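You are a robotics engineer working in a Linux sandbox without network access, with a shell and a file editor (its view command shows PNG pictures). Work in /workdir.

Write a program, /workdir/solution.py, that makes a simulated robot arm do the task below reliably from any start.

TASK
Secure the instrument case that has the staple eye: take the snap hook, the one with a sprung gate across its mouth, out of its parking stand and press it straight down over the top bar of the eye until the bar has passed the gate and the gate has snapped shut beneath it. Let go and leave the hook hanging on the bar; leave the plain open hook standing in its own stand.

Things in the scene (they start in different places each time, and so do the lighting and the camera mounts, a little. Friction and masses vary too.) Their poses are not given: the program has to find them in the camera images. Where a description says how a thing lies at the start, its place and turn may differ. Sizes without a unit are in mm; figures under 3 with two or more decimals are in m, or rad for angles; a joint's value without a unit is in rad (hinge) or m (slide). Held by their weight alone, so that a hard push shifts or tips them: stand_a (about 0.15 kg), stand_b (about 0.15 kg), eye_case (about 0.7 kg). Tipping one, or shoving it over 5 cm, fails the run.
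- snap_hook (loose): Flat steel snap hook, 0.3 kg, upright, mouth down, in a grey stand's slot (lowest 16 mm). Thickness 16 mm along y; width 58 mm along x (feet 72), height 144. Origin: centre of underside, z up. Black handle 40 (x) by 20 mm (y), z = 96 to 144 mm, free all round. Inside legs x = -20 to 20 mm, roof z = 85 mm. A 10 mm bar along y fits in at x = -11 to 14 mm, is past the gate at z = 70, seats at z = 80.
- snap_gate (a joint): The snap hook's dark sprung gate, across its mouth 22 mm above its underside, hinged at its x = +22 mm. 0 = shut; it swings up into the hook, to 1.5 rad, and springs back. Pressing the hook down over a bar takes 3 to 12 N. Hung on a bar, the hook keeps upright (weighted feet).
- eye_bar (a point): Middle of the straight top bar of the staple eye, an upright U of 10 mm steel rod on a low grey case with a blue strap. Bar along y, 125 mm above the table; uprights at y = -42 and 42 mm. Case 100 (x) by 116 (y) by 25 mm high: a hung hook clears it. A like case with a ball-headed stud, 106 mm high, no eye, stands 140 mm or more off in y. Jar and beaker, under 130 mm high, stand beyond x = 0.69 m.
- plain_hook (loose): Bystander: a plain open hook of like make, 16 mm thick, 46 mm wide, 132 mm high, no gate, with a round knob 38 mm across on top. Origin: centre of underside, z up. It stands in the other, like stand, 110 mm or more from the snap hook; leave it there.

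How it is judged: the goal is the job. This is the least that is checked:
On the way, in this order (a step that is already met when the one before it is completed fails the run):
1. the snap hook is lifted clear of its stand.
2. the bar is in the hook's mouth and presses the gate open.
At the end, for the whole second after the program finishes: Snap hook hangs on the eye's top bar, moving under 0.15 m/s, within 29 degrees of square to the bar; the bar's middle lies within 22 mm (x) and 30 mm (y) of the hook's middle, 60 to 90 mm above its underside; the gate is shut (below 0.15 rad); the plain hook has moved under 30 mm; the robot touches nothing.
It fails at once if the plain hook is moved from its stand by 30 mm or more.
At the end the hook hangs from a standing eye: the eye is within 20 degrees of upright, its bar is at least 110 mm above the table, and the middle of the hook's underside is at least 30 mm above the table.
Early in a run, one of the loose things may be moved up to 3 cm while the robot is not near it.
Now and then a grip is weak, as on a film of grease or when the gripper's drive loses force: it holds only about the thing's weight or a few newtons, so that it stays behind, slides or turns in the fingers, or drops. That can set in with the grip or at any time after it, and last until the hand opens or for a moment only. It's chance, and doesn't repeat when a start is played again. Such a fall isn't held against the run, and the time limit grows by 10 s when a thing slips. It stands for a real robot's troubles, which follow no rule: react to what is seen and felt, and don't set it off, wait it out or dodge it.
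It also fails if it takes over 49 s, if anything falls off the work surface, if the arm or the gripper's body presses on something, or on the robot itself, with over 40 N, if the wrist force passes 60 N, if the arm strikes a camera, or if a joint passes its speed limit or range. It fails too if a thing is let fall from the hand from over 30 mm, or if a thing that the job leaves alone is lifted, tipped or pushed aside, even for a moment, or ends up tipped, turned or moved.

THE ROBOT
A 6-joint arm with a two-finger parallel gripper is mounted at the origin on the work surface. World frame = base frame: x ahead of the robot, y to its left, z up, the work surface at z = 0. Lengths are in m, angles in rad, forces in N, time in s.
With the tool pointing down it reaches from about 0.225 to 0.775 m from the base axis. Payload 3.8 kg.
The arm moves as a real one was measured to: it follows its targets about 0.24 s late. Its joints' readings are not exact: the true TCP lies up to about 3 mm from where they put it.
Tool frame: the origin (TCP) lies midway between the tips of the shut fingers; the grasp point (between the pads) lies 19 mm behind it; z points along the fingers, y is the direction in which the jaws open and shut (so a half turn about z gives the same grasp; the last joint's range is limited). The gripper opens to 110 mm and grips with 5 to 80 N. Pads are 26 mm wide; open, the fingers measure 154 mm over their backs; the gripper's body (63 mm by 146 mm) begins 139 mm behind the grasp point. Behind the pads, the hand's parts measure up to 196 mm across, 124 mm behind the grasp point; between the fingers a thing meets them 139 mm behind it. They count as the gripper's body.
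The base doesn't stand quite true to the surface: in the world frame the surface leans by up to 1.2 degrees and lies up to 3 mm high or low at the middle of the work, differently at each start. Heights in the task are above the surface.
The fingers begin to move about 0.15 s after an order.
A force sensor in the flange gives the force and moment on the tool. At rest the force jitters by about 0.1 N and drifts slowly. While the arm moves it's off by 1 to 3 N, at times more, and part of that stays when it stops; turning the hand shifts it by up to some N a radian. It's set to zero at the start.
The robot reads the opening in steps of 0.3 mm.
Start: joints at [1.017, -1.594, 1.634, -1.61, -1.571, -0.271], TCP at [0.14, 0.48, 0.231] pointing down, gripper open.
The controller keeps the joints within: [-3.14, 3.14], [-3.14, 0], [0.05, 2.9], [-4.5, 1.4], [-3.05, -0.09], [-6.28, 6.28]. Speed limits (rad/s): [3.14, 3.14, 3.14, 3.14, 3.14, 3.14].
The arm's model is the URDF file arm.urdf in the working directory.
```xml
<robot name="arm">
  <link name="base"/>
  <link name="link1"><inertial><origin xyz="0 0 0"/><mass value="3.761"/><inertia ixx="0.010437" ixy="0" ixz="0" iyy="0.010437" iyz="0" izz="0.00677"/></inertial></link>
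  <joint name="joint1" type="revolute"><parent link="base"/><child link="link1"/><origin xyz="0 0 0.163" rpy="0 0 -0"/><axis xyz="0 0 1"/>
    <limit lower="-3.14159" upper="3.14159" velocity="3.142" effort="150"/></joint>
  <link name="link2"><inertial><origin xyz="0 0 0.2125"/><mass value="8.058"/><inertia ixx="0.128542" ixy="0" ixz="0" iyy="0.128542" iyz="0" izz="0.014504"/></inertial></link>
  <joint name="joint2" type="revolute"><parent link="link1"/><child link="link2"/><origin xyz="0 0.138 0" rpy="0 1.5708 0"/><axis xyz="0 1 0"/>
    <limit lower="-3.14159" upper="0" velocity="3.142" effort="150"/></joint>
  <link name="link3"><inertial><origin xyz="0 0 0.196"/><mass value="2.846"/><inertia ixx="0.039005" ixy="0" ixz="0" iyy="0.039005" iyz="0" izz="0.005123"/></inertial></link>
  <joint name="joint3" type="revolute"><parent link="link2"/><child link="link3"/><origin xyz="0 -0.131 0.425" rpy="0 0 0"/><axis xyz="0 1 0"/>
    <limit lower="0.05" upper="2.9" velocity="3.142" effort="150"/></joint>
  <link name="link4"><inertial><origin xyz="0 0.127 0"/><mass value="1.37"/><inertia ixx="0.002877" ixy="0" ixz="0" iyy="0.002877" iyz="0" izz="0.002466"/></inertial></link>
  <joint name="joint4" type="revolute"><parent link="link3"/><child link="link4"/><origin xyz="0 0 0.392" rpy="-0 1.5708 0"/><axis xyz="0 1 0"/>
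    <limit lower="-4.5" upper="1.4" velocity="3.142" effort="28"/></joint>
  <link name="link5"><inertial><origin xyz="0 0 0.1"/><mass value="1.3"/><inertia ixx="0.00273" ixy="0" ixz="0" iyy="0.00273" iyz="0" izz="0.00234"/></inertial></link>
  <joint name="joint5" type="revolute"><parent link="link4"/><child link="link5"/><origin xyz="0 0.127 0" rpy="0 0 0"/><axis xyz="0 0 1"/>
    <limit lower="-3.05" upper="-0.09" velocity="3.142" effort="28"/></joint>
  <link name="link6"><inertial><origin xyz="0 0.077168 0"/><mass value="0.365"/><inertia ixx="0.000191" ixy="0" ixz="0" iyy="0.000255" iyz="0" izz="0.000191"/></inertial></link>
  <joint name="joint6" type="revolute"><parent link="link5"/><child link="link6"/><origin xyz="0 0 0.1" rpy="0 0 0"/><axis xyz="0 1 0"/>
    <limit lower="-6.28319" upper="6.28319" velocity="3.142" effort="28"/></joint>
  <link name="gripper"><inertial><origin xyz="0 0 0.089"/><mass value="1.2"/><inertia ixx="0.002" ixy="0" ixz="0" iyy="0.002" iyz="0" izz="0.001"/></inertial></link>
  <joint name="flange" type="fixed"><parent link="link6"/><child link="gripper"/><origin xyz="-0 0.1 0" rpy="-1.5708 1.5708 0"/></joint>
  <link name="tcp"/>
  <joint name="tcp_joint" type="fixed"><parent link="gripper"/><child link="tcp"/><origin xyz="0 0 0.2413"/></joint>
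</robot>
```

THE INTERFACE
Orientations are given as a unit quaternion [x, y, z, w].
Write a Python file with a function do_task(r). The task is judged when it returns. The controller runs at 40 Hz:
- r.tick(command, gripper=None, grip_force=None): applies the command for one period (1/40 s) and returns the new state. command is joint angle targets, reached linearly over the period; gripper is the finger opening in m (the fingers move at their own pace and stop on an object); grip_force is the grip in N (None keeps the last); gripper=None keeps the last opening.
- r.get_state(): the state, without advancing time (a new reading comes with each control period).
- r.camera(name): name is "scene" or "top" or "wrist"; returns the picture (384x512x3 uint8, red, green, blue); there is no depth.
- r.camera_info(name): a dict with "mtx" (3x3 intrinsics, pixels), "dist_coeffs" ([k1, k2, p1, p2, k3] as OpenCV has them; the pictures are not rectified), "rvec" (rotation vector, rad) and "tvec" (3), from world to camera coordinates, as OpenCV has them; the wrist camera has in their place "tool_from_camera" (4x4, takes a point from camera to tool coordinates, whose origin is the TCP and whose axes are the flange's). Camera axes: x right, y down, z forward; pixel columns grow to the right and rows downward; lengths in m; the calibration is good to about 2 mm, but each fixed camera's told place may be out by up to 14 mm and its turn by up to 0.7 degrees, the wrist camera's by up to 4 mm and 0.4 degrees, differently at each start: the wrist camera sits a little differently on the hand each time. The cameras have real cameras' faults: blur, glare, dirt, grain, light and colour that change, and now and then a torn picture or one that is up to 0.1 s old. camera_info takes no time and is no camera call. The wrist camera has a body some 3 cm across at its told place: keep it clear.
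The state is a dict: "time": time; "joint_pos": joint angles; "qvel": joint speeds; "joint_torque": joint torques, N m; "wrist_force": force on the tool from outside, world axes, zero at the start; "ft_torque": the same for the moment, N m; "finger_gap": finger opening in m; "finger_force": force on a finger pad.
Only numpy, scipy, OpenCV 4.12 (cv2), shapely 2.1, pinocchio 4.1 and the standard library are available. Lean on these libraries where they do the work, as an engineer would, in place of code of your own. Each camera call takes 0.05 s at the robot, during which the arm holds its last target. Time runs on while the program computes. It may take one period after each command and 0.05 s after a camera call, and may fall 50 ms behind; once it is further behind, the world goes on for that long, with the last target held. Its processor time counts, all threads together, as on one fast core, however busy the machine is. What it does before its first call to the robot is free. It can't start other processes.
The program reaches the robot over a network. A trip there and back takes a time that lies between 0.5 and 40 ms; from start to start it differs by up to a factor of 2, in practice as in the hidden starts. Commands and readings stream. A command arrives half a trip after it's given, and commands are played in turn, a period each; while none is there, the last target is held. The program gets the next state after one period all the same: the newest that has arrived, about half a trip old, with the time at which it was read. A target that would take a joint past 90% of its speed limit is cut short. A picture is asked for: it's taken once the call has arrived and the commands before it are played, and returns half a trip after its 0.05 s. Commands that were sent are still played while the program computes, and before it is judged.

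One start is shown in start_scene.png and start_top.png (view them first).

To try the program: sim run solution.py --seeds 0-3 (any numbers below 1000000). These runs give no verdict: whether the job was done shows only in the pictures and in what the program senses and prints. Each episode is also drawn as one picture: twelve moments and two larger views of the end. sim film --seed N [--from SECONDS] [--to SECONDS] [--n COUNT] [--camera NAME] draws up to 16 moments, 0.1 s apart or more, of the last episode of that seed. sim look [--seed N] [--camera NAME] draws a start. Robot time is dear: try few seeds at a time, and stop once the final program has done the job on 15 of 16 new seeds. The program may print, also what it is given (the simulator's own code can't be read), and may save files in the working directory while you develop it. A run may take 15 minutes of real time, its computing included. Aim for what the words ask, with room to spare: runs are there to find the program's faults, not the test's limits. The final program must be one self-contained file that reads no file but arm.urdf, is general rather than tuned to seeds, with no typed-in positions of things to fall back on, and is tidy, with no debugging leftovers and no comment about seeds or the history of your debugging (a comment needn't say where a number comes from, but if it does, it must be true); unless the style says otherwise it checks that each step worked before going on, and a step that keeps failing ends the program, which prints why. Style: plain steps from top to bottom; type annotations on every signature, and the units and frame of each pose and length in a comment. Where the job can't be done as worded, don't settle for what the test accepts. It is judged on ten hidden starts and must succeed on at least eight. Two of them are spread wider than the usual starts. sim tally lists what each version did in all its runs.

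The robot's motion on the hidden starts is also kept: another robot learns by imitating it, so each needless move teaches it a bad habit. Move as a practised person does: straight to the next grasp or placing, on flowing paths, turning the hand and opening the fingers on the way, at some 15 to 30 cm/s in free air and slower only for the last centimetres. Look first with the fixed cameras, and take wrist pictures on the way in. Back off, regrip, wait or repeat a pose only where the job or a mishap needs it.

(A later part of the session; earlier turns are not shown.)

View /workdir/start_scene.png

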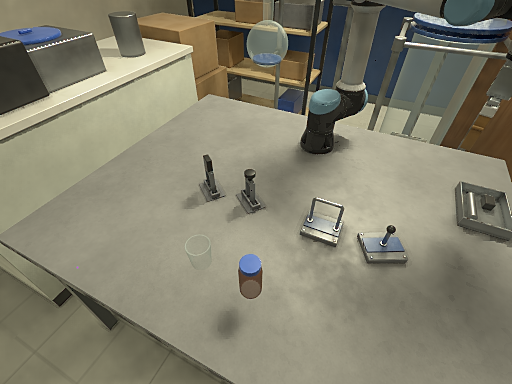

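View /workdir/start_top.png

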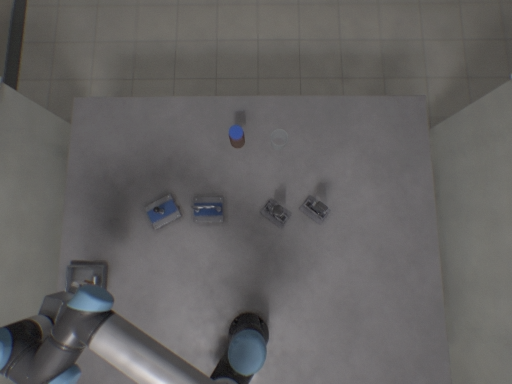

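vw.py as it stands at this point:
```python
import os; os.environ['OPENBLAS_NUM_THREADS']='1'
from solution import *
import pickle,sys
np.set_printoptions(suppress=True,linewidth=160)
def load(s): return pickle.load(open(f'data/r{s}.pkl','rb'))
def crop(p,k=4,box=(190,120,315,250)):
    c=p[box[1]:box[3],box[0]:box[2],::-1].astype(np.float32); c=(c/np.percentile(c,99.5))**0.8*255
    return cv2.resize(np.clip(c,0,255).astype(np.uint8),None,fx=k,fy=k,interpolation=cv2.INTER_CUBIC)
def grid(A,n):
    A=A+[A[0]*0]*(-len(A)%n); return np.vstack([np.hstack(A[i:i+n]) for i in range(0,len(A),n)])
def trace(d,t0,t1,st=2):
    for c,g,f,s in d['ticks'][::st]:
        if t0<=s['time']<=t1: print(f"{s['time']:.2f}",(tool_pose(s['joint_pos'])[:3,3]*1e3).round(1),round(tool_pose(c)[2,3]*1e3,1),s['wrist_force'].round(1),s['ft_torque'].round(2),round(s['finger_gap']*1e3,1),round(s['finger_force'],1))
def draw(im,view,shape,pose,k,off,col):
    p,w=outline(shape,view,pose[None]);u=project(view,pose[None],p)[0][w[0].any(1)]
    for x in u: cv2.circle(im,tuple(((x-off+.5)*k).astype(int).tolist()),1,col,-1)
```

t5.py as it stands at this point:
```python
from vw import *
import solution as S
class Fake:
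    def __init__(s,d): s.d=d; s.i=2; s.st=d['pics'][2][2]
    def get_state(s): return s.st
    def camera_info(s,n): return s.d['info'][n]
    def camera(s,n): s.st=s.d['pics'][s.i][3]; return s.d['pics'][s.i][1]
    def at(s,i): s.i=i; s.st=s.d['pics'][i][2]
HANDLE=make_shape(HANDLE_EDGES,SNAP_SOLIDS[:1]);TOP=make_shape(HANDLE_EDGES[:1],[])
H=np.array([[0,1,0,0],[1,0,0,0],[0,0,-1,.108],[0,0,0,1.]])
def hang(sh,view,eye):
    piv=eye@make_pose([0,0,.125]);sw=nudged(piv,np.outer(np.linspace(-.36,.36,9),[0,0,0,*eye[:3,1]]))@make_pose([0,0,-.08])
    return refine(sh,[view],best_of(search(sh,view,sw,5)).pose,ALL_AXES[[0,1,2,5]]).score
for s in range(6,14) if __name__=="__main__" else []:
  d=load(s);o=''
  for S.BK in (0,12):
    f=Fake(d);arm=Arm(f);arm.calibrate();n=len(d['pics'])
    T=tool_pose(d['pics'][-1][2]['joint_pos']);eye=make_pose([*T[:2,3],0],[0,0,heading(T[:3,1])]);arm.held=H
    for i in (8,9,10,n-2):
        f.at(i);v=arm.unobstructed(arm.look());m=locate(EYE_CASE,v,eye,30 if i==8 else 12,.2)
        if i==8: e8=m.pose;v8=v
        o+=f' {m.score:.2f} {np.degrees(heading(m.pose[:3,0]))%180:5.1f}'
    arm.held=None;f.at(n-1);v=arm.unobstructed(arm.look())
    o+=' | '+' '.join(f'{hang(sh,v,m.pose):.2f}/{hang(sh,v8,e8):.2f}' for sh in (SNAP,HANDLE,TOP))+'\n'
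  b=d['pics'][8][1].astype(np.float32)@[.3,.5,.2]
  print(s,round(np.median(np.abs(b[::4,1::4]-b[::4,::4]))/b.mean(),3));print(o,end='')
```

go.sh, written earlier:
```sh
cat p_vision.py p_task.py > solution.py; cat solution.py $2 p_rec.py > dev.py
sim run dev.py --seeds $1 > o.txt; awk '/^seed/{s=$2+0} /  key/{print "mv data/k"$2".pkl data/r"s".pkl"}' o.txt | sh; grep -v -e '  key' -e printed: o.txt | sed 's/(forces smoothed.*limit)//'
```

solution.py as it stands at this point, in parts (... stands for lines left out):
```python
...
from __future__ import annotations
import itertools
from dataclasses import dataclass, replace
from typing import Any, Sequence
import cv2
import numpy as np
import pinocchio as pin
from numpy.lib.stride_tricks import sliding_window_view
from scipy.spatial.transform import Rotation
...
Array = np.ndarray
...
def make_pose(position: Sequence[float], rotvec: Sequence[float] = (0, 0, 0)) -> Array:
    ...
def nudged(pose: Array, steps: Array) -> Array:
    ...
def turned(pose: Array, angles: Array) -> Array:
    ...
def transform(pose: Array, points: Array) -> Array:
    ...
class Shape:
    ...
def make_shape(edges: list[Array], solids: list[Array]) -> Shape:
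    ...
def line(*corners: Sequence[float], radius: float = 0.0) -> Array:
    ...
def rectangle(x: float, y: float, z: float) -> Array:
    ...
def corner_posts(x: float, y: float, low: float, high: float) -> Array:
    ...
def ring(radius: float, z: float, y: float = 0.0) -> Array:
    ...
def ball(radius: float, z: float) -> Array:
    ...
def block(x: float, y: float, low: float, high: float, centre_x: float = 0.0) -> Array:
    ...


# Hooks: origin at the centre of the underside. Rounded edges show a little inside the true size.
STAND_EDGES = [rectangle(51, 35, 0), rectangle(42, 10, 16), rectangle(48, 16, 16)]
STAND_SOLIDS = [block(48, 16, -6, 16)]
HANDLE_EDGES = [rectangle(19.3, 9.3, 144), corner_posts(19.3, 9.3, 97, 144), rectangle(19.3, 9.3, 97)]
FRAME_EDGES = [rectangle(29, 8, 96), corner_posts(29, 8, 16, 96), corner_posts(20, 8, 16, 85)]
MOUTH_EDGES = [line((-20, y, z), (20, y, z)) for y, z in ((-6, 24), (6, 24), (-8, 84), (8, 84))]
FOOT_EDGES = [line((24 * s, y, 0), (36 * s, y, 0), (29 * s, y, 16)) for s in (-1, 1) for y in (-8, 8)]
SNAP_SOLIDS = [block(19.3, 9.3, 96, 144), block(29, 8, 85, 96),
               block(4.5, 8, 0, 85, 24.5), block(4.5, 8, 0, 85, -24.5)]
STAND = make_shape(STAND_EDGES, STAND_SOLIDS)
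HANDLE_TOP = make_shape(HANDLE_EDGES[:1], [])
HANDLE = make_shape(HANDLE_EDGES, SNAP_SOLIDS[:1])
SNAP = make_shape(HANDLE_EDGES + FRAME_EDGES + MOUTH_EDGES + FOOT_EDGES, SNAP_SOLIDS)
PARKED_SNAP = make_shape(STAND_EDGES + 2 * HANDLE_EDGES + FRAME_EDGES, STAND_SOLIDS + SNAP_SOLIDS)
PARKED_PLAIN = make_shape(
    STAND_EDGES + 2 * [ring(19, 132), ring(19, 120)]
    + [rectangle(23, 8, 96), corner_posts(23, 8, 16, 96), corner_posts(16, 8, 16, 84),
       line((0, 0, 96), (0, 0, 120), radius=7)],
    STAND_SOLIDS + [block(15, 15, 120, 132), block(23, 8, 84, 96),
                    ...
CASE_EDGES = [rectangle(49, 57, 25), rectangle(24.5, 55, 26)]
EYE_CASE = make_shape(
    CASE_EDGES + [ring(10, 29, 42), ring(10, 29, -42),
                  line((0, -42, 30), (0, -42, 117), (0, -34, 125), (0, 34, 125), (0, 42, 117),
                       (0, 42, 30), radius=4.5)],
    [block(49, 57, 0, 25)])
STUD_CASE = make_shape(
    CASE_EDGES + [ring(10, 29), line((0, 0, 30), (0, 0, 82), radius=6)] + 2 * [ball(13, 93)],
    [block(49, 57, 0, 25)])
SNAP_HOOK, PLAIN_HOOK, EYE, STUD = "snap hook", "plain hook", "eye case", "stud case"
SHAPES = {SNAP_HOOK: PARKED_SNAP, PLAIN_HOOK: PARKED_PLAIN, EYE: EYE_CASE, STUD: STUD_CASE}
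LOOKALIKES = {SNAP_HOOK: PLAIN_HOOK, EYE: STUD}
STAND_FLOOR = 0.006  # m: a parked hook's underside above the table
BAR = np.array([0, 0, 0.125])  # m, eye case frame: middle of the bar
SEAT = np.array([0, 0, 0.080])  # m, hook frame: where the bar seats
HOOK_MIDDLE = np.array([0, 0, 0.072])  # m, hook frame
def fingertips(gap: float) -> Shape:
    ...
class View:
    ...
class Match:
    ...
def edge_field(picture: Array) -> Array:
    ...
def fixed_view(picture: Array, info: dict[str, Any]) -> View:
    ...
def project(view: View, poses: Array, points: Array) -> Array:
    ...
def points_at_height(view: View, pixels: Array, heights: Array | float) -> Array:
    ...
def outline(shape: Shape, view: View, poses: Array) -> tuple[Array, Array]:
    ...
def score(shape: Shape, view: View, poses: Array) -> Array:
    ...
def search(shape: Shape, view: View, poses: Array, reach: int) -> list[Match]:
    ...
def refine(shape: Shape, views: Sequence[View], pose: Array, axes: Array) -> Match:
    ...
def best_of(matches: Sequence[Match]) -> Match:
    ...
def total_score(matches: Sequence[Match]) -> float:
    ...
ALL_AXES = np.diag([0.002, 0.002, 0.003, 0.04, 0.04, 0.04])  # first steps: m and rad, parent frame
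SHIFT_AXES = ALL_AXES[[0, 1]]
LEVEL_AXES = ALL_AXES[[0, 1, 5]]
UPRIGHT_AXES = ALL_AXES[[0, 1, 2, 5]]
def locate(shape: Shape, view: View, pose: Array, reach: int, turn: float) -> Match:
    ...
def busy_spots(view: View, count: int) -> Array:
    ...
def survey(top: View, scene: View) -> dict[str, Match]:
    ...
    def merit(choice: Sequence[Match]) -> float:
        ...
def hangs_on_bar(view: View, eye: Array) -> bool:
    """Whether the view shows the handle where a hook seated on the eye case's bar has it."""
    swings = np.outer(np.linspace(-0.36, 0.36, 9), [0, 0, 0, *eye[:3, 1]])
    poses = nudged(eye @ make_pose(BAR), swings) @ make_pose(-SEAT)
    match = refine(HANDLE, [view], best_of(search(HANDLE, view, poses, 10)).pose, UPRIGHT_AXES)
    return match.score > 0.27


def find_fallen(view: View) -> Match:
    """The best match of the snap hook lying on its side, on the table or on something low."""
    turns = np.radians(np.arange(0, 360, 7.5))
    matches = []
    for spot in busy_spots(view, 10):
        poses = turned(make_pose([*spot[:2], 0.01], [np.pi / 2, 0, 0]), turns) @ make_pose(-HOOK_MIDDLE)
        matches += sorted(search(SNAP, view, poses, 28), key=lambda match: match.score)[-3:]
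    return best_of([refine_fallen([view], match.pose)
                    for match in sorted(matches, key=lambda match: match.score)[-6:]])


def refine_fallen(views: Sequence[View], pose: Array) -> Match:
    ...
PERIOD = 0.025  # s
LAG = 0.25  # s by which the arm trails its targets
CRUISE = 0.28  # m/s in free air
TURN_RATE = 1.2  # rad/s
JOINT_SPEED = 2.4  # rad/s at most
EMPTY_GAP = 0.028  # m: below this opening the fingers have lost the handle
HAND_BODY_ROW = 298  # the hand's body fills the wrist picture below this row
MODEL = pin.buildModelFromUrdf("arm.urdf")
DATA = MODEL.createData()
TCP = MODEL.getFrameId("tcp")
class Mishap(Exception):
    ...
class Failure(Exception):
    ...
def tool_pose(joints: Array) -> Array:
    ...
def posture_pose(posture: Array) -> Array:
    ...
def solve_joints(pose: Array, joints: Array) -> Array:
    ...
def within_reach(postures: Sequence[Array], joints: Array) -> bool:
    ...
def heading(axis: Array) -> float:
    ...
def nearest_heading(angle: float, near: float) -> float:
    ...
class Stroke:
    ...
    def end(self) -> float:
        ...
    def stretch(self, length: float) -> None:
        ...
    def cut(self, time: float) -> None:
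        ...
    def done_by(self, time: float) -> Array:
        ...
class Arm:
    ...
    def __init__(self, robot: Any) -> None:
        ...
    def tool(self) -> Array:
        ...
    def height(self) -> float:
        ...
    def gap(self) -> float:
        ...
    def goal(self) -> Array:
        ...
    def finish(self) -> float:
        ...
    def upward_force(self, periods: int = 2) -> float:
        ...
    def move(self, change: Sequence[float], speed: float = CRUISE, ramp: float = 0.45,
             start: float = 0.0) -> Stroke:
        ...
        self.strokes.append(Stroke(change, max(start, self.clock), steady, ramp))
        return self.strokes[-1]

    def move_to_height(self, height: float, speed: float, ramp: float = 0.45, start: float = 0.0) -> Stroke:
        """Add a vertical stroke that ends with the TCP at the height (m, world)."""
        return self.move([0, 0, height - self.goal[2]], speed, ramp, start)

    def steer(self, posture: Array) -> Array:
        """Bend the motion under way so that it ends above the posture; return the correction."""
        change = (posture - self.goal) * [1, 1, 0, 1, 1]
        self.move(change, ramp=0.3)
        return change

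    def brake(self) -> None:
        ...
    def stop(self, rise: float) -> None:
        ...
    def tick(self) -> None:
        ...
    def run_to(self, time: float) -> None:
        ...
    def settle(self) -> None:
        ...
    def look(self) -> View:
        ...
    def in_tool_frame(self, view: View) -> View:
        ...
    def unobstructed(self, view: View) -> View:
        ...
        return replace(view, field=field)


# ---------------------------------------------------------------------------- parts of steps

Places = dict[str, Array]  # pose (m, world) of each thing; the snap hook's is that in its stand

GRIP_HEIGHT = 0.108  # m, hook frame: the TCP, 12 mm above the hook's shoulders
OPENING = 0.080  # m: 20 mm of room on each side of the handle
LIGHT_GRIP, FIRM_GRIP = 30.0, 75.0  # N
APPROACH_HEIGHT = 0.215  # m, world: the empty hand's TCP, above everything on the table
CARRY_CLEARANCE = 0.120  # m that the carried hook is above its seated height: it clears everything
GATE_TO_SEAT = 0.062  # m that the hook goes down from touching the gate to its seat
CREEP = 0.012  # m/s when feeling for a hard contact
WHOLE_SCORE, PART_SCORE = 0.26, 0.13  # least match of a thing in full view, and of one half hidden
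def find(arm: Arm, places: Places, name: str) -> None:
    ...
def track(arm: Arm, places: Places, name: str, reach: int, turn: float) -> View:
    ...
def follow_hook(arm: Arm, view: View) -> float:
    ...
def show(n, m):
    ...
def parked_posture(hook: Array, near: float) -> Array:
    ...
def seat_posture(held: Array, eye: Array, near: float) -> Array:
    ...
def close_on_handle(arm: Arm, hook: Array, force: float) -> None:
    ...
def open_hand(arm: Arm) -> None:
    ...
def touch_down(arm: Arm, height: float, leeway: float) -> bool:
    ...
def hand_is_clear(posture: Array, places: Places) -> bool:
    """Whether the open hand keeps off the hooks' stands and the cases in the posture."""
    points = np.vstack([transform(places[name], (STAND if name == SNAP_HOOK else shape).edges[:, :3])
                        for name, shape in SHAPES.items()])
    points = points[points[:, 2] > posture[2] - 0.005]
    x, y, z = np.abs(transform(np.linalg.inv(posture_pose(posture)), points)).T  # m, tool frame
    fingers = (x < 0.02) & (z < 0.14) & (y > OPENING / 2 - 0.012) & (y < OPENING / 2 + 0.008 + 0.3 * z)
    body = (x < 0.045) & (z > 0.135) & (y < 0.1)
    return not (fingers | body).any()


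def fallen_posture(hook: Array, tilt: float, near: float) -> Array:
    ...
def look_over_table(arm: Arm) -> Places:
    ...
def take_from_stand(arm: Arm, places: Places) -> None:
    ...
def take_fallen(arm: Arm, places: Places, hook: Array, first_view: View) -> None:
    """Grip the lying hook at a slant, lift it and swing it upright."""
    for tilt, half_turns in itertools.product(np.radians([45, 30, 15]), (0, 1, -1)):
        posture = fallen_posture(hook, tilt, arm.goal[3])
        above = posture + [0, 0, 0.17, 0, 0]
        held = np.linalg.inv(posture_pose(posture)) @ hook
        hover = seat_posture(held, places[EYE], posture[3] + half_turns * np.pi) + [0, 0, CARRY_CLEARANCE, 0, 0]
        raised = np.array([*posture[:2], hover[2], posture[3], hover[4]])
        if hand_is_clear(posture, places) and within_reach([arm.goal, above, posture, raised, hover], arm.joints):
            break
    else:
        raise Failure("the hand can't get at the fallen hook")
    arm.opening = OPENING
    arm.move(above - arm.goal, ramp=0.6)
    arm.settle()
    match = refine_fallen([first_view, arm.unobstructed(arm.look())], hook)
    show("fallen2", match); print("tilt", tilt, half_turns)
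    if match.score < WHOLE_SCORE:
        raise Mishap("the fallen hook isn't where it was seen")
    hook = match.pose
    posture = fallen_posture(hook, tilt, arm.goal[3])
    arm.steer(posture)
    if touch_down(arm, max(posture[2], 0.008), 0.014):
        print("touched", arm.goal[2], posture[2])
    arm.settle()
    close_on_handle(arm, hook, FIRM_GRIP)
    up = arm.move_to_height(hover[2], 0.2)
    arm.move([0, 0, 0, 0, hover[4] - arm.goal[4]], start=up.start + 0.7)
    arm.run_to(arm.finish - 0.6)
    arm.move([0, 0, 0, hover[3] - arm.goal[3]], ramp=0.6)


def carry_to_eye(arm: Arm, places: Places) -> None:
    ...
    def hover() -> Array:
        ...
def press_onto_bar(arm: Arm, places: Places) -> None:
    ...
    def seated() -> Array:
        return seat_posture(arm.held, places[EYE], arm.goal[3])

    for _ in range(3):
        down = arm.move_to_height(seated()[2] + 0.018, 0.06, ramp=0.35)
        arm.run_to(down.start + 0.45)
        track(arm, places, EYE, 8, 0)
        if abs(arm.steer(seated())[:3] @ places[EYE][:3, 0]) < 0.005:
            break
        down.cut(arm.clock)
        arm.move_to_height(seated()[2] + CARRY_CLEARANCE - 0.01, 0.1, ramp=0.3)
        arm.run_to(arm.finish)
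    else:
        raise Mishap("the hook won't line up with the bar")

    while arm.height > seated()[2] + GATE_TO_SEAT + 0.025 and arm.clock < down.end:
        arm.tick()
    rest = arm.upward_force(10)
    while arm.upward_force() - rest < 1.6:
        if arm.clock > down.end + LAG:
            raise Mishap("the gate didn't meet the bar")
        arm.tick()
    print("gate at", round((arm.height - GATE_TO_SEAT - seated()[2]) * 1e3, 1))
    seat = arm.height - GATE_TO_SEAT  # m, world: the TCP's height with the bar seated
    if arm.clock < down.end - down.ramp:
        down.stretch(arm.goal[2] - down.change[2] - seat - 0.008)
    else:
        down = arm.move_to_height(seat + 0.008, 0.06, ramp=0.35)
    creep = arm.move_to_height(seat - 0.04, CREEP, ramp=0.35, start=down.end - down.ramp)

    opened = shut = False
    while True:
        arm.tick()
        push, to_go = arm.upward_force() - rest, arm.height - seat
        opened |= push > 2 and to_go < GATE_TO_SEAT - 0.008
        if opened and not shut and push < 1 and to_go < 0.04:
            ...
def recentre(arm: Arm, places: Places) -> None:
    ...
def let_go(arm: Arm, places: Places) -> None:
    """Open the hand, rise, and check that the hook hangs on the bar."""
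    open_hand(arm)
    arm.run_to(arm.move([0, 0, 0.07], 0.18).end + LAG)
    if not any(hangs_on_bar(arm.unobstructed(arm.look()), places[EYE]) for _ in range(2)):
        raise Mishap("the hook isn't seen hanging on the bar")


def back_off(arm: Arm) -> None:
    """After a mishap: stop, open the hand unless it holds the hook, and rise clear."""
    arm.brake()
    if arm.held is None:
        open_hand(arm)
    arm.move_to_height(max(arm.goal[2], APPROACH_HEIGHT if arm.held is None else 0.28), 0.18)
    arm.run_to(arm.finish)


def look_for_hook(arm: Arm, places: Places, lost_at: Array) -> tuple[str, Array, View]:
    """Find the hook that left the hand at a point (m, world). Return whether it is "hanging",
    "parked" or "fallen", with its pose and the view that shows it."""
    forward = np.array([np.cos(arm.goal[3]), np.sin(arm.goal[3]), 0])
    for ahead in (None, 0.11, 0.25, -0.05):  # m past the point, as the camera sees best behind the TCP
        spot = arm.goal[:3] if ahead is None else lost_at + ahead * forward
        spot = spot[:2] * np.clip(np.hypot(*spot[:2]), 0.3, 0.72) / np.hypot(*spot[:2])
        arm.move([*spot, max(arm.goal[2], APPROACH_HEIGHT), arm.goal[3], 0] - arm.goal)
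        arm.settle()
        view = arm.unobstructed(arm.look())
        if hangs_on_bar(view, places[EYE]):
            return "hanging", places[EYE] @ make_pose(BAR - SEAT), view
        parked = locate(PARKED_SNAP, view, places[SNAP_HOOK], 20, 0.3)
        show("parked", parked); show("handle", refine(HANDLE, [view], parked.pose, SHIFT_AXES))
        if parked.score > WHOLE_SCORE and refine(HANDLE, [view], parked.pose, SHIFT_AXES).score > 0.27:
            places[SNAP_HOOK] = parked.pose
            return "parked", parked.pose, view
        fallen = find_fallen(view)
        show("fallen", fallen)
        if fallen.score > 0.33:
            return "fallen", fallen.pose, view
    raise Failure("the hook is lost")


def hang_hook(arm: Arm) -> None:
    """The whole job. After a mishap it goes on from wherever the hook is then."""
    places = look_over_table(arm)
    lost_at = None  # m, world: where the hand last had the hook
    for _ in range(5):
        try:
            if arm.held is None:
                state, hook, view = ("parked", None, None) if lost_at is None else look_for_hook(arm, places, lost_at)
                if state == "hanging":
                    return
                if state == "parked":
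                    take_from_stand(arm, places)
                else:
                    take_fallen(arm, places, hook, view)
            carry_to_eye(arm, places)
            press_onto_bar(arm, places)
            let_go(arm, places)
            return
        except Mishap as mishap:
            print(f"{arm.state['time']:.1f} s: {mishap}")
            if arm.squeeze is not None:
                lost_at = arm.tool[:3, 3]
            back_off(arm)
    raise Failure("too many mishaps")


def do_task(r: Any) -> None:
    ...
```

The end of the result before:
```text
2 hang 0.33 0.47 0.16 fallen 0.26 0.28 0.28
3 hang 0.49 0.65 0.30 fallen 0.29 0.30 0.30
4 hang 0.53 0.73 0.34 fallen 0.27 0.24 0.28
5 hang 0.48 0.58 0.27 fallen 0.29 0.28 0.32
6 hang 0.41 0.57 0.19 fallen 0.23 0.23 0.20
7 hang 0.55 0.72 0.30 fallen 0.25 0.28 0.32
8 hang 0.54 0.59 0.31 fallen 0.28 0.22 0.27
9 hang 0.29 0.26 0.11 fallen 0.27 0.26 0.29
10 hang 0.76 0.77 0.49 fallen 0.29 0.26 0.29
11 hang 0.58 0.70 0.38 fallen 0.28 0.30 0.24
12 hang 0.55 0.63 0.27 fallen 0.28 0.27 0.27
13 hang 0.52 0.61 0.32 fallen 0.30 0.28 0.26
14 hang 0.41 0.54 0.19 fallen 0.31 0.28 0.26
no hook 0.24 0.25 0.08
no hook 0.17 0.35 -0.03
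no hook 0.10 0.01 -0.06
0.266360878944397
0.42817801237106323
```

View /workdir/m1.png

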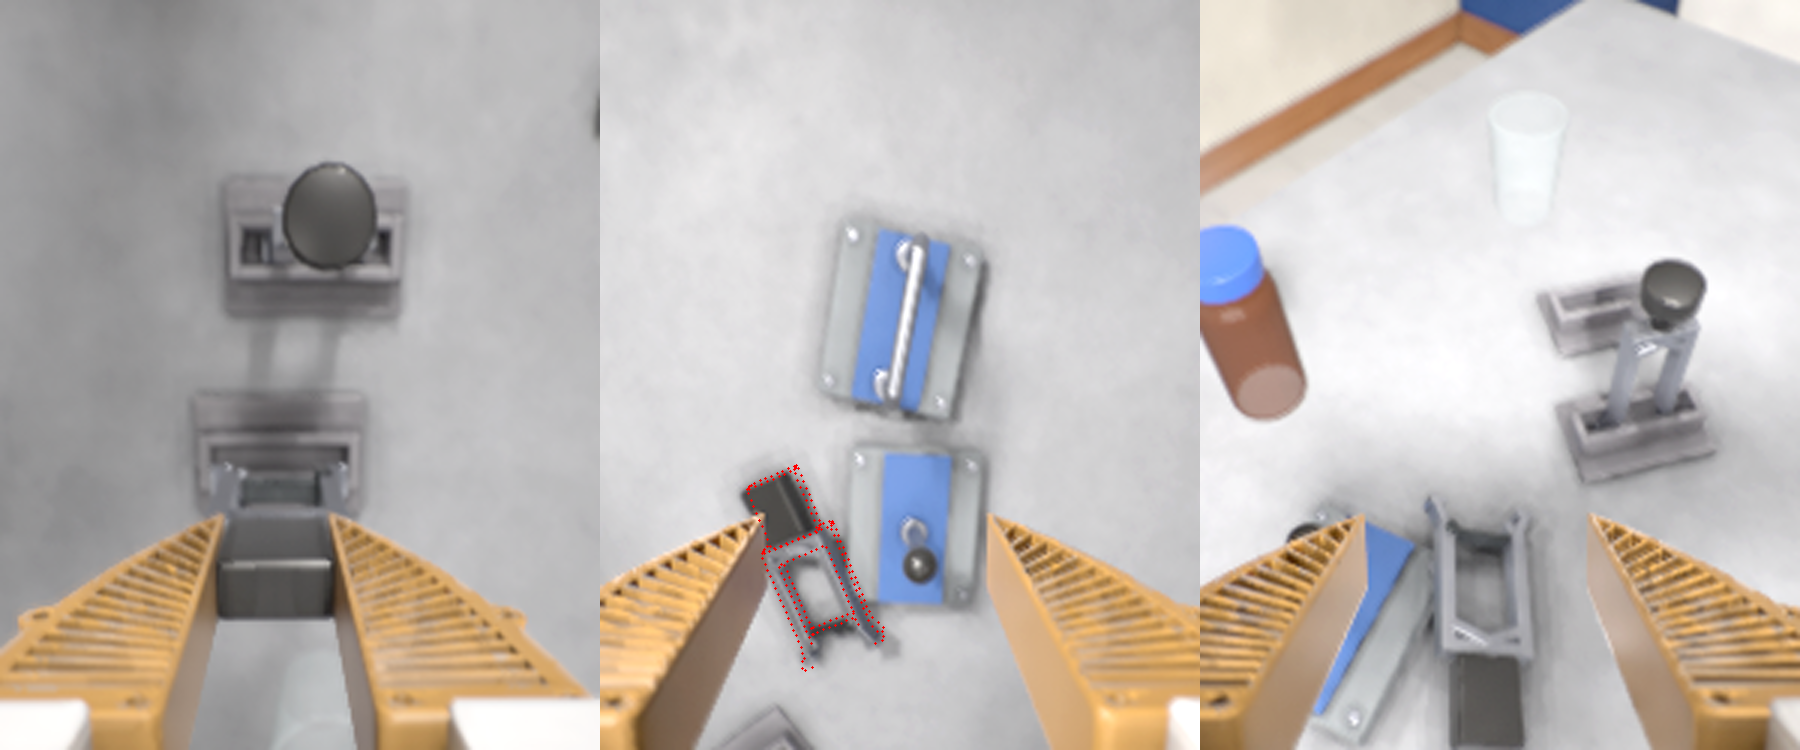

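```bash
cd /workdir; python - <<'E'
s=open('p_vision.py').read()
s=s.replace("MOUTH_EDGES = [line((-20, y, z), (20, y, z)) for y, z in ((-6, 24), (6, 24), (-8, 84), (8, 84))]",
"GATE_EDGES = [line((-20, y, 24), (20, y, 24)) for y in (-6, 6)]\nROOF_EDGES = [line((-20, y, 77), (-6, y, 85), (6, y, 85), (20, y, 77)) for y in (-8, 8)]").replace("+ MOUTH_EDGES +","+ GATE_EDGES + ROOF_EDGES +")
s=s.replace("    return match.score > 0.27\n","    return match.score + score(HANDLE_TOP, view, match.pose[None])[0] > 0.68\n")
s=s.replace('''def find_fallen(''','''def without(view: View, shape: Shape, pose: Array) -> View:
    """The view without the edges that a known thing explains."""
    points, weights = outline(shape, view, pose[None])
    field = view.field.copy()
    for pixel in np.rint(project(view, pose[None], points)[0, weights[0].any(1)]).astype(int).tolist():
        cv2.circle(field, pixel, 2, (0, 0), cv2.FILLED)
    return replace(view, field=field)


def find_fallen(''')
open('p_vision.py','w').write(s)
s=open('p_task.py').read()
a=s.index('def back_off');b=s.index('def hang_hook')
s=s[:a]+'''def back_off(arm: Arm) -> None:
    """After a mishap: slow down, open the hand unless it holds the hook, and rise clear."""
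    arm.brake()
    if arm.held is None:
        open_hand(arm)
    clear = APPROACH_HEIGHT if arm.held is None else 0.28  # m, world
    if arm.goal[2] < clear:
        arm.run_to(arm.move_to_height(clear, 0.18).end)


def look_for_hook(arm: Arm, places: Places, lost_at: Array) -> tuple[str, Array, View]:
    """Find the hook that left the hand at a point (m, world). Return whether it is "hanging",
    "parked" or "fallen", with its pose and the view that shows it."""
    at_stand, at_eye = (np.linalg.norm(places[name][:2, 3] - lost_at[:2]) < 0.08 for name in (SNAP_HOOK, EYE))
    forward = np.array([np.cos(arm.goal[3]), np.sin(arm.goal[3])])
    for ahead in (0.0,) * (at_stand or at_eye) + (0.12, 0.26, -0.05):  # m; the camera sees best behind the TCP
        spot = lost_at[:2] + ahead * forward
        spot *= np.clip(np.linalg.norm(spot), 0.3, 0.75) / np.linalg.norm(spot)
        arm.steer(np.array([*spot, 0, arm.goal[3], 0]), ramp=0.5)
        arm.settle()
        view = rest = arm.unobstructed(arm.look())
        for name, shape in OBSTACLES.items():
            match = locate(shape, view, places[name], 18, 0.3)
            show("   " + name, match)
            if match.score > WHOLE_SCORE:
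                places[name], rest = match.pose, without(rest, shape, match.pose)
        if at_eye and hangs_on_bar(view, places[EYE]):
            return "hanging", places[EYE] @ make_pose(BAR - SEAT), view
        parked = locate(PARKED_SNAP, view, places[SNAP_HOOK], 8, 0.1)
        show("parked", parked); show("handle", refine(HANDLE_TOP, [view], parked.pose, SHIFT_AXES))
        if parked.score > WHOLE_SCORE and refine(HANDLE_TOP, [view], parked.pose, SHIFT_AXES).score > 0.35:
            places[SNAP_HOOK] = parked.pose
            return "parked", parked.pose, view
        fallen = find_fallen(rest)
        show("fallen", fallen)
        if fallen.score > 0.3:
            return "fallen", fallen.pose, view
    raise Failure("the hook is lost")


'''+s[b:]
s=s.replace("def steer(self, posture: Array) ->","def steer(self, posture: Array, ramp: float = 0.3) ->").replace("        self.move(change, ramp=0.3)\n","        self.move(change, ramp=ramp)\n")
s=s.replace('''    """Whether the open hand keeps off the hooks' stands and the cases in the posture."""
    points = np.vstack([transform(places[name], (STAND if name == SNAP_HOOK else shape).edges[:, :3])
                        for name, shape in SHAPES.items()])
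''','''    """Whether the open hand, in the posture, keeps off the stands, the plain hook and the cases,
    and above the part of the table where the jar and the beaker stand."""
    glassware = np.mgrid[0.69:0.9:0.01, -0.5:0.5:0.02, 0.13:0.14].reshape(3, -1).T  # m, world
    points = np.vstack([glassware] + [transform(places[name], shape.edges[:, :3]) for name, shape in OBSTACLES.items()])
''')
s=s.replace("GRIP_HEIGHT = 0.108","OBSTACLES = {**SHAPES, SNAP_HOOK: STAND}  # what stands on the table once the snap hook is taken\nGRIP_HEIGHT = 0.108")
s=s.replace('''        if opened and not shut and push < 1''','''        shut &= push < 2 or to_go < 0.012
        if opened and not shut and push < 1''')
s=s.replace("    arm.run_to(arm.finish - 0.6)\n","    arm.run_to(arm.finish - 0.6)\n")
open('p_task.py','w').write(s)
E
cat p_vision.py p_task.py > solution.py
cat > t8.py <<'E'
from vw import *
from t5 import Fake
for s in range(2,15):
    d=load(s);f=Fake(d);W=[i for i,p in enumerate(d['pics']) if p[0]=='wrist'];f.at(W[0]);arm=Arm(f)
    pl={k:m.pose for k,m in survey(*[fixed_view([p[1] for p in d['pics'] if p[0]==n][0],d['info'][n]) for n in('top','scene')]).items()}
    o=str(s)
    for i in ([W[-1]] if s!=10 else [8,W[-1]]):
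        f.at(i);v=rest=arm.unobstructed(arm.look())
        for n,sh in OBSTACLES.items():
            m=locate(sh,v,pl[n],18,.3);o+=f' {n[:4]} {m.score:.2f}'
            if m.score>WHOLE_SCORE: rest=without(rest,sh,m.pose)
        o+=' => %.2f'%find_fallen(rest).score
    print(o)
E
python t8.py
cat > inj_stay.py <<'E'


def _wrap(x):
    class W:
        t0 = None
        def __getattr__(s, k): return getattr(x, k)
        def tick(s, c, g=None, f=None):
            st = x.get_state()
            if s.t0 is None and st['finger_force'] > 10: s.t0 = st['time']
            if s.t0 and A < st['time'] - s.t0 < B and g == 0: g = G
            return x.tick(c, g, f)
    return W()
E
(cat inj_stay.py; echo 'A,B,G=0,0.9,.042') > i1.py; (cat inj_stay.py; echo 'A,B,G=0,0.36,.041') > i2.py; (cat inj_stay.py; echo 'A,B,G=1.7,1.9,.046') > i3.py
F='grep -v -e ^....plain -e ^....stud'
sh go.sh 15 i1.py | $F; sh go.sh 16 i2.py | $F; sh go.sh 9 i3.py | $F
```

```text
2 snap 0.00 plai 0.00 eye  0.36 stud 0.15 => 0.20
3 snap 0.01 plai 0.00 eye  0.33 stud 0.53 => 0.25
4 snap 0.00 plai 0.00 eye  0.39 stud 0.17 => 0.18
5 snap 0.01 plai 0.00 eye  0.32 stud 0.52 => 0.26
6 snap 0.00 plai 0.03 eye  0.25 stud 0.04 => 0.19
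7 snap 0.05 plai 0.00 eye  0.35 stud 0.56 => 0.21
8 snap 0.00 plai 0.14 eye  0.35 stud 0.47 => 0.21
9 snap 0.01 plai 0.00 eye  0.48 stud 0.36 => 0.20
10 snap 0.04 plai 0.18 eye  0.52 stud 0.53 => 0.38 snap 0.00 plai 0.00 eye  0.33 stud 0.08 => 0.25
11 snap 0.00 plai 0.00 eye  0.34 stud 0.26 => 0.19
12 snap 0.00 plai 0.00 eye  0.36 stud 0.50 => 0.21
13 snap 0.25 plai 0.00 eye  0.35 stud 0.25 => 0.23
14 snap 0.22 plai 0.02 eye  0.34 stud 0.47 => 0.20
seed 15: stopped at 7.52 s: the program stopped with an error, or used up its computing time (7.52 s, 0.29 s of it while the program computed)
  peaks : {'wrist_N': 3.49, 'joint_speed': 0.35}
    Traceback (most recent call last):
      File "/workdir/dev.py", line 1027, in do_task
        try: _task(_wrap(x) if '_wrap' in globals() else x)
             ~~~~~^^^^^^^^^^^^^^^^^^^^^^^^^^^^^^^^^^^^^^^^^
      File "/workdir/dev.py", line 994, in do_task
        hang_hook(Arm(r))
        ~~~~~~~~~^^^^^^^^
      File "/workdir/dev.py", line 973, in hang_hook
        state, hook, view = ("parked", None, None) if lost_at is None else look_for_hook(arm, places, lost_at)
                                                                           ~~~~~~~~~~~~~^^^^^^^^^^^^^^^^^^^^^^
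      File "/workdir/dev.py", line 941, in look_for_hook
        for ahead in (0.0,) * (at_stand or at_eye) + (0.12, 0.26, -0.05):  # m; the camera sees best behind the TCP
                     ~~~~~~~^~~~~~~~~~~~~~~~~~~~~~
    TypeError: can't multiply sequence by non-int of type 'numpy.bool'
    snap hook [ 465.1 -398.1    6. ] [9.7 0.  0. ] 0.36
    eye case [551.4 284.5   0. ] [12.  0.  0.] 0.41
    snap hook [ 457.  -413.8    6. ] [10.9  0.   0. ] 0.42
    snap hook [ 457.6 -416.4    6. ] [12.  0.  0.] 0.41
    snap hook [ 457.3 -416.     6. ] [9.7 0.  0. ] 0.41
      slide 4 0.35 0.29 42.1 0
    7.2 s: the hook slipped out of the fingers
seed 15 drawn, picture: /workdir/pics/film_42_15.png
1 run
seed 16: stopped at 10.80 s: the program stopped with an error, or used up its computing time (10.8 s, 0.28 s of it while the program computed)
  peaks : {'wrist_N': 6.7, 'joint_speed': 0.38}
    Traceback (most recent call last):
      File "/workdir/dev.py", line 1027, in do_task
        try: _task(_wrap(x) if '_wrap' in globals() else x)
             ~~~~~^^^^^^^^^^^^^^^^^^^^^^^^^^^^^^^^^^^^^^^^^
      File "/workdir/dev.py", line 994, in do_task
        hang_hook(Arm(r))
        ~~~~~~~~~^^^^^^^^
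      File "/workdir/dev.py", line 973, in hang_hook
        state, hook, view = ("parked", None, None) if lost_at is None else look_for_hook(arm, places, lost_at)
                                                                           ~~~~~~~~~~~~~^^^^^^^^^^^^^^^^^^^^^^
      File "/workdir/dev.py", line 941, in look_for_hook
        for ahead in (0.0,) * (at_stand or at_eye) + (0.12, 0.26, -0.05):  # m; the camera sees best behind the TCP
                     ~~~~~~~^~~~~~~~~~~~~~~~~~~~~~
    TypeError: can't multiply sequence by non-int of type 'numpy.bool'
    snap hook [619.7 -44.6   6. ] [61.1  0.   0. ] 0.34
    eye case [435.2 -14.2   0. ] [35.4  0.   0. ] 0.43
    snap hook [618.7 -48.1   6. ] [63.4  0.   0. ] 0.46
    snap hook [618.7 -48.6   6. ] [62.9  0.   0. ] 0.37
    snap hook [618.7 -48.6   6. ] [62.3  0.   0. ] 0.41
      slide 28 0.68 -0.05 37.5 30
    9.9 s: the hook slid in the fingers and was put back
seed 16 drawn, picture: /workdir/pics/film_43_16.png
1 run
seed 9: stopped at 7.72 s: the program stopped with an error, or used up its computing time (7.72 s, 0.28 s of it while the program computed)
  peaks : {'wrist_N': 4.72, 'joint_speed': 0.41}
    Traceback (most recent call last):
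      File "/workdir/dev.py", line 1027, in do_task
        try: _task(_wrap(x) if '_wrap' in globals() else x)
             ~~~~~^^^^^^^^^^^^^^^^^^^^^^^^^^^^^^^^^^^^^^^^^
      File "/workdir/dev.py", line 994, in do_task
        hang_hook(Arm(r))
        ~~~~~~~~~^^^^^^^^
      File "/workdir/dev.py", line 973, in hang_hook
        state, hook, view = ("parked", None, None) if lost_at is None else look_for_hook(arm, places, lost_at)
                                                                           ~~~~~~~~~~~~~^^^^^^^^^^^^^^^^^^^^^^
      File "/workdir/dev.py", line 941, in look_for_hook
        for ahead in (0.0,) * (at_stand or at_eye) + (0.12, 0.26, -0.05):  # m; the camera sees best behind the TCP
                     ~~~~~~~^~~~~~~~~~~~~~~~~~~~~~
    TypeError: can't multiply sequence by non-int of type 'numpy.bool'
    snap hook [ 453.2 -162.     6. ] [48.6  0.   0. ] 0.34
    eye case [576.7 401.9   0. ] [9.7 0.  0. ] 0.38
    snap hook [ 445.7 -168.4    6. ] [48.  0.  0.] 0.38
    snap hook [ 446.4 -170.     6. ] [49.1  0.   0. ] 0.45
    snap hook [ 446.4 -170.5    6. ] [49.1  0.   0. ] 0.44
      slide 0 0.59 0.59 38.1 30
    7.4 s: the hook slipped out of the fingers
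seed 9 drawn, picture: /workdir/pics/film_44_9.png
1 run
```

```bash
cd /workdir; python - <<'E'
s=open('p_task.py').read()
s=s.replace('''    for ahead in (0.0,) * (at_stand or at_eye) + (0.12, 0.26, -0.05):  # m; the camera sees best behind the TCP
''','''    # Viewpoints, m along the tool's x axis: the camera sees best on its own side of the fingers.
    for ahead in (0.0, 0.12, 0.26) if at_stand or at_eye else (0.12, 0.26, -0.05):
''')
open('p_task.py','w').write(s)
E
F='grep -v -e ^....plain -e ^....stud'
sh go.sh 15 i1.py | $F; grep -q Traceback o.txt || { sh go.sh 16 i2.py | $F; sh go.sh 9 i3.py | $F; }
```

```text
seed 15: ran (21.16 s, 0.27 s of it while the program computed)
  peaks : {'wrist_N': 8.76, 'joint_speed': 0.35}
    snap hook [ 465.1 -398.1    6. ] [9.7 0.  0. ] 0.36
    eye case [551.4 284.5   0. ] [12.  0.  0.] 0.41
    snap hook [ 456.7 -413.6    6. ] [12.6  0.   0. ] 0.43
    snap hook [ 457.4 -416.8    6. ] [10.3  0.   0. ] 0.41
    snap hook [ 457.1 -416.     6. ] [9.7 0.  0. ] 0.42
      slide 4 0.35 0.28 42.1 0
    7.2 s: the hook slipped out of the fingers
       snap hook [ 455.9 -410.6    6. ] [9.7 0.  0. ] 0.33
       plain hook [ 475.8 -138.8    6. ] [41.7  0.   0. ] 0.3
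       eye case [521.6 295.5   0. ] [-5.2  0.   0. ] 0.0
       stud case [408.2 125.5   0. ] [5.7 0.  0. ] 0.0
    parked [ 457.2 -418.5    6. ] [10.3  0.   0. ] 0.38
    handle [ 457.2 -418.5    6. ] [10.3  0.   0. ] 0.53
    snap hook [ 457.8 -417.8    6. ] [11.4  0.   0. ] 0.38
    snap hook [ 457.5 -416.7    6. ] [10.9  0.   0. ] 0.41
    snap hook [ 457.2 -416.     6. ] [9.7 0.  0. ] 0.42
      slide 0 0.55 0.55 38.1 30
      slide 0 0.58 0.58 38.1 30
    eye case [571.  293.5   0. ] [10.9  0.   0. ] 0.44
      slide 0 0.59 0.59 38.1 30
    eye case [570.6 294.4   0. ] [10.9  0.   0. ] 0.38
      slide 0 0.59 0.59 38.1 30
    eye case [570.6 294.4   0. ] [10.9  0.   0. ] 0.32
    gate at 8.5
    shoved [556.2 293.1   0. ] [10.9  0.   0. ] 0.25
    seat at -1.4 True True
    Done: the snap hook hangs on the eye.
seed 15 drawn, picture: /workdir/pics/film_45_15.png
1 run
seed 16: ran (22.38 s, 0.26 s of it while the program computed)
  peaks : {'wrist_N': 10.57, 'joint_speed': 0.38}
    snap hook [619.7 -44.6   6. ] [61.1  0.   0. ] 0.34
    eye case [435.2 -14.2   0. ] [35.4  0.   0. ] 0.43
    snap hook [618.3 -47.9   6. ] [62.9  0.   0. ] 0.45
    snap hook [618.8 -47.9   6. ] [62.9  0.   0. ] 0.38
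    snap hook [618.8 -48.4   6. ] [62.9  0.   0. ] 0.41
      slide 26 0.7 -0.07 37.5 30
    9.8 s: the hook slid in the fingers and was put back
       snap hook [617.3 -42.7   6. ] [62.9  0.   0. ] 0.31
       plain hook [ 554.  -311.1    6. ] [74.3  0.   0. ] 0.45
       eye case [425.3 -33.7   0. ] [32.  0.  0.] 0.44
       stud case [494.6 317.5  -0. ] [168.   0.   0.] 0.19
    parked [618.8 -48.1   6. ] [62.9  0.   0. ] 0.38
    handle [618.8 -48.1   6. ] [62.9  0.   0. ] 0.6
    snap hook [618.8 -48.1   6. ] [63.4  0.   0. ] 0.37
    snap hook [618.8 -48.1   6. ] [61.7  0.   0. ] 0.4
    snap hook [618.2 -48.    6. ] [63.4  0.   0. ] 0.4
      slide 0 0.7 0.7 38.1 30
      slide 0 0.7 0.7 38.1 30
    eye case [427.4 -35.2   0. ] [32.6  0.   0. ] 0.42
      slide 0 0.67 0.67 38.1 30
    eye case [425.6 -34.7   0. ] [32.6  0.   0. ] 0.31
      slide 0 0.68 0.68 38.1 30
    eye case [425.1 -34.7   0. ] [32.6  0.   0. ] 0.29
    gate at 2.6
    shoved [412.3 -42.4   0. ] [32.6  0.   0. ] 0.23
    seat at -0.5 True True
    Done: the snap hook hangs on the eye.
seed 16 drawn, picture: /workdir/pics/film_46_16.png
1 run
seed 9: ran (11.34 s, 0.62 s of it while the program computed)
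  peaks : {'wrist_N': 4.85, 'joint_speed': 0.41}
    snap hook [ 453.2 -162.     6. ] [48.6  0.   0. ] 0.34
    eye case [576.7 401.9   0. ] [9.7 0.  0. ] 0.38
    snap hook [ 445.7 -168.4    6. ] [48.  0.  0.] 0.38
    snap hook [ 446.2 -170.3    6. ] [48.6  0.   0. ] 0.45
    snap hook [ 446.7 -170.8    6. ] [49.1  0.   0. ] 0.45
      slide 0 0.58 0.58 38.1 30
    7.4 s: the hook slipped out of the fingers
       snap hook [ 445.7 -171.8    6. ] [48.6  0.   0. ] 0.21
       plain hook [ 530.1 -328.3    6. ] [77.7  0.   0. ] 0.15
       eye case [608.5 376.1   0. ] [-14.4   0.    0. ] 0.0
       stud case [514.3  57.5   0. ] [37.7  0.   0. ] 0.49
    parked [ 447.1 -153.7    6. ] [54.3  0.   0. ] 0.13
    handle [ 446.6 -147.7    6. ] [54.3  0.   0. ] 0.08
    fallen [ 416.7 -110.9   10. ] [ 97.8  89.4 179.7] 0.57
    Gave up: the hand can't get at the fallen hook.
seed 9 drawn, picture: /workdir/pics/film_47_9.png
1 run
```

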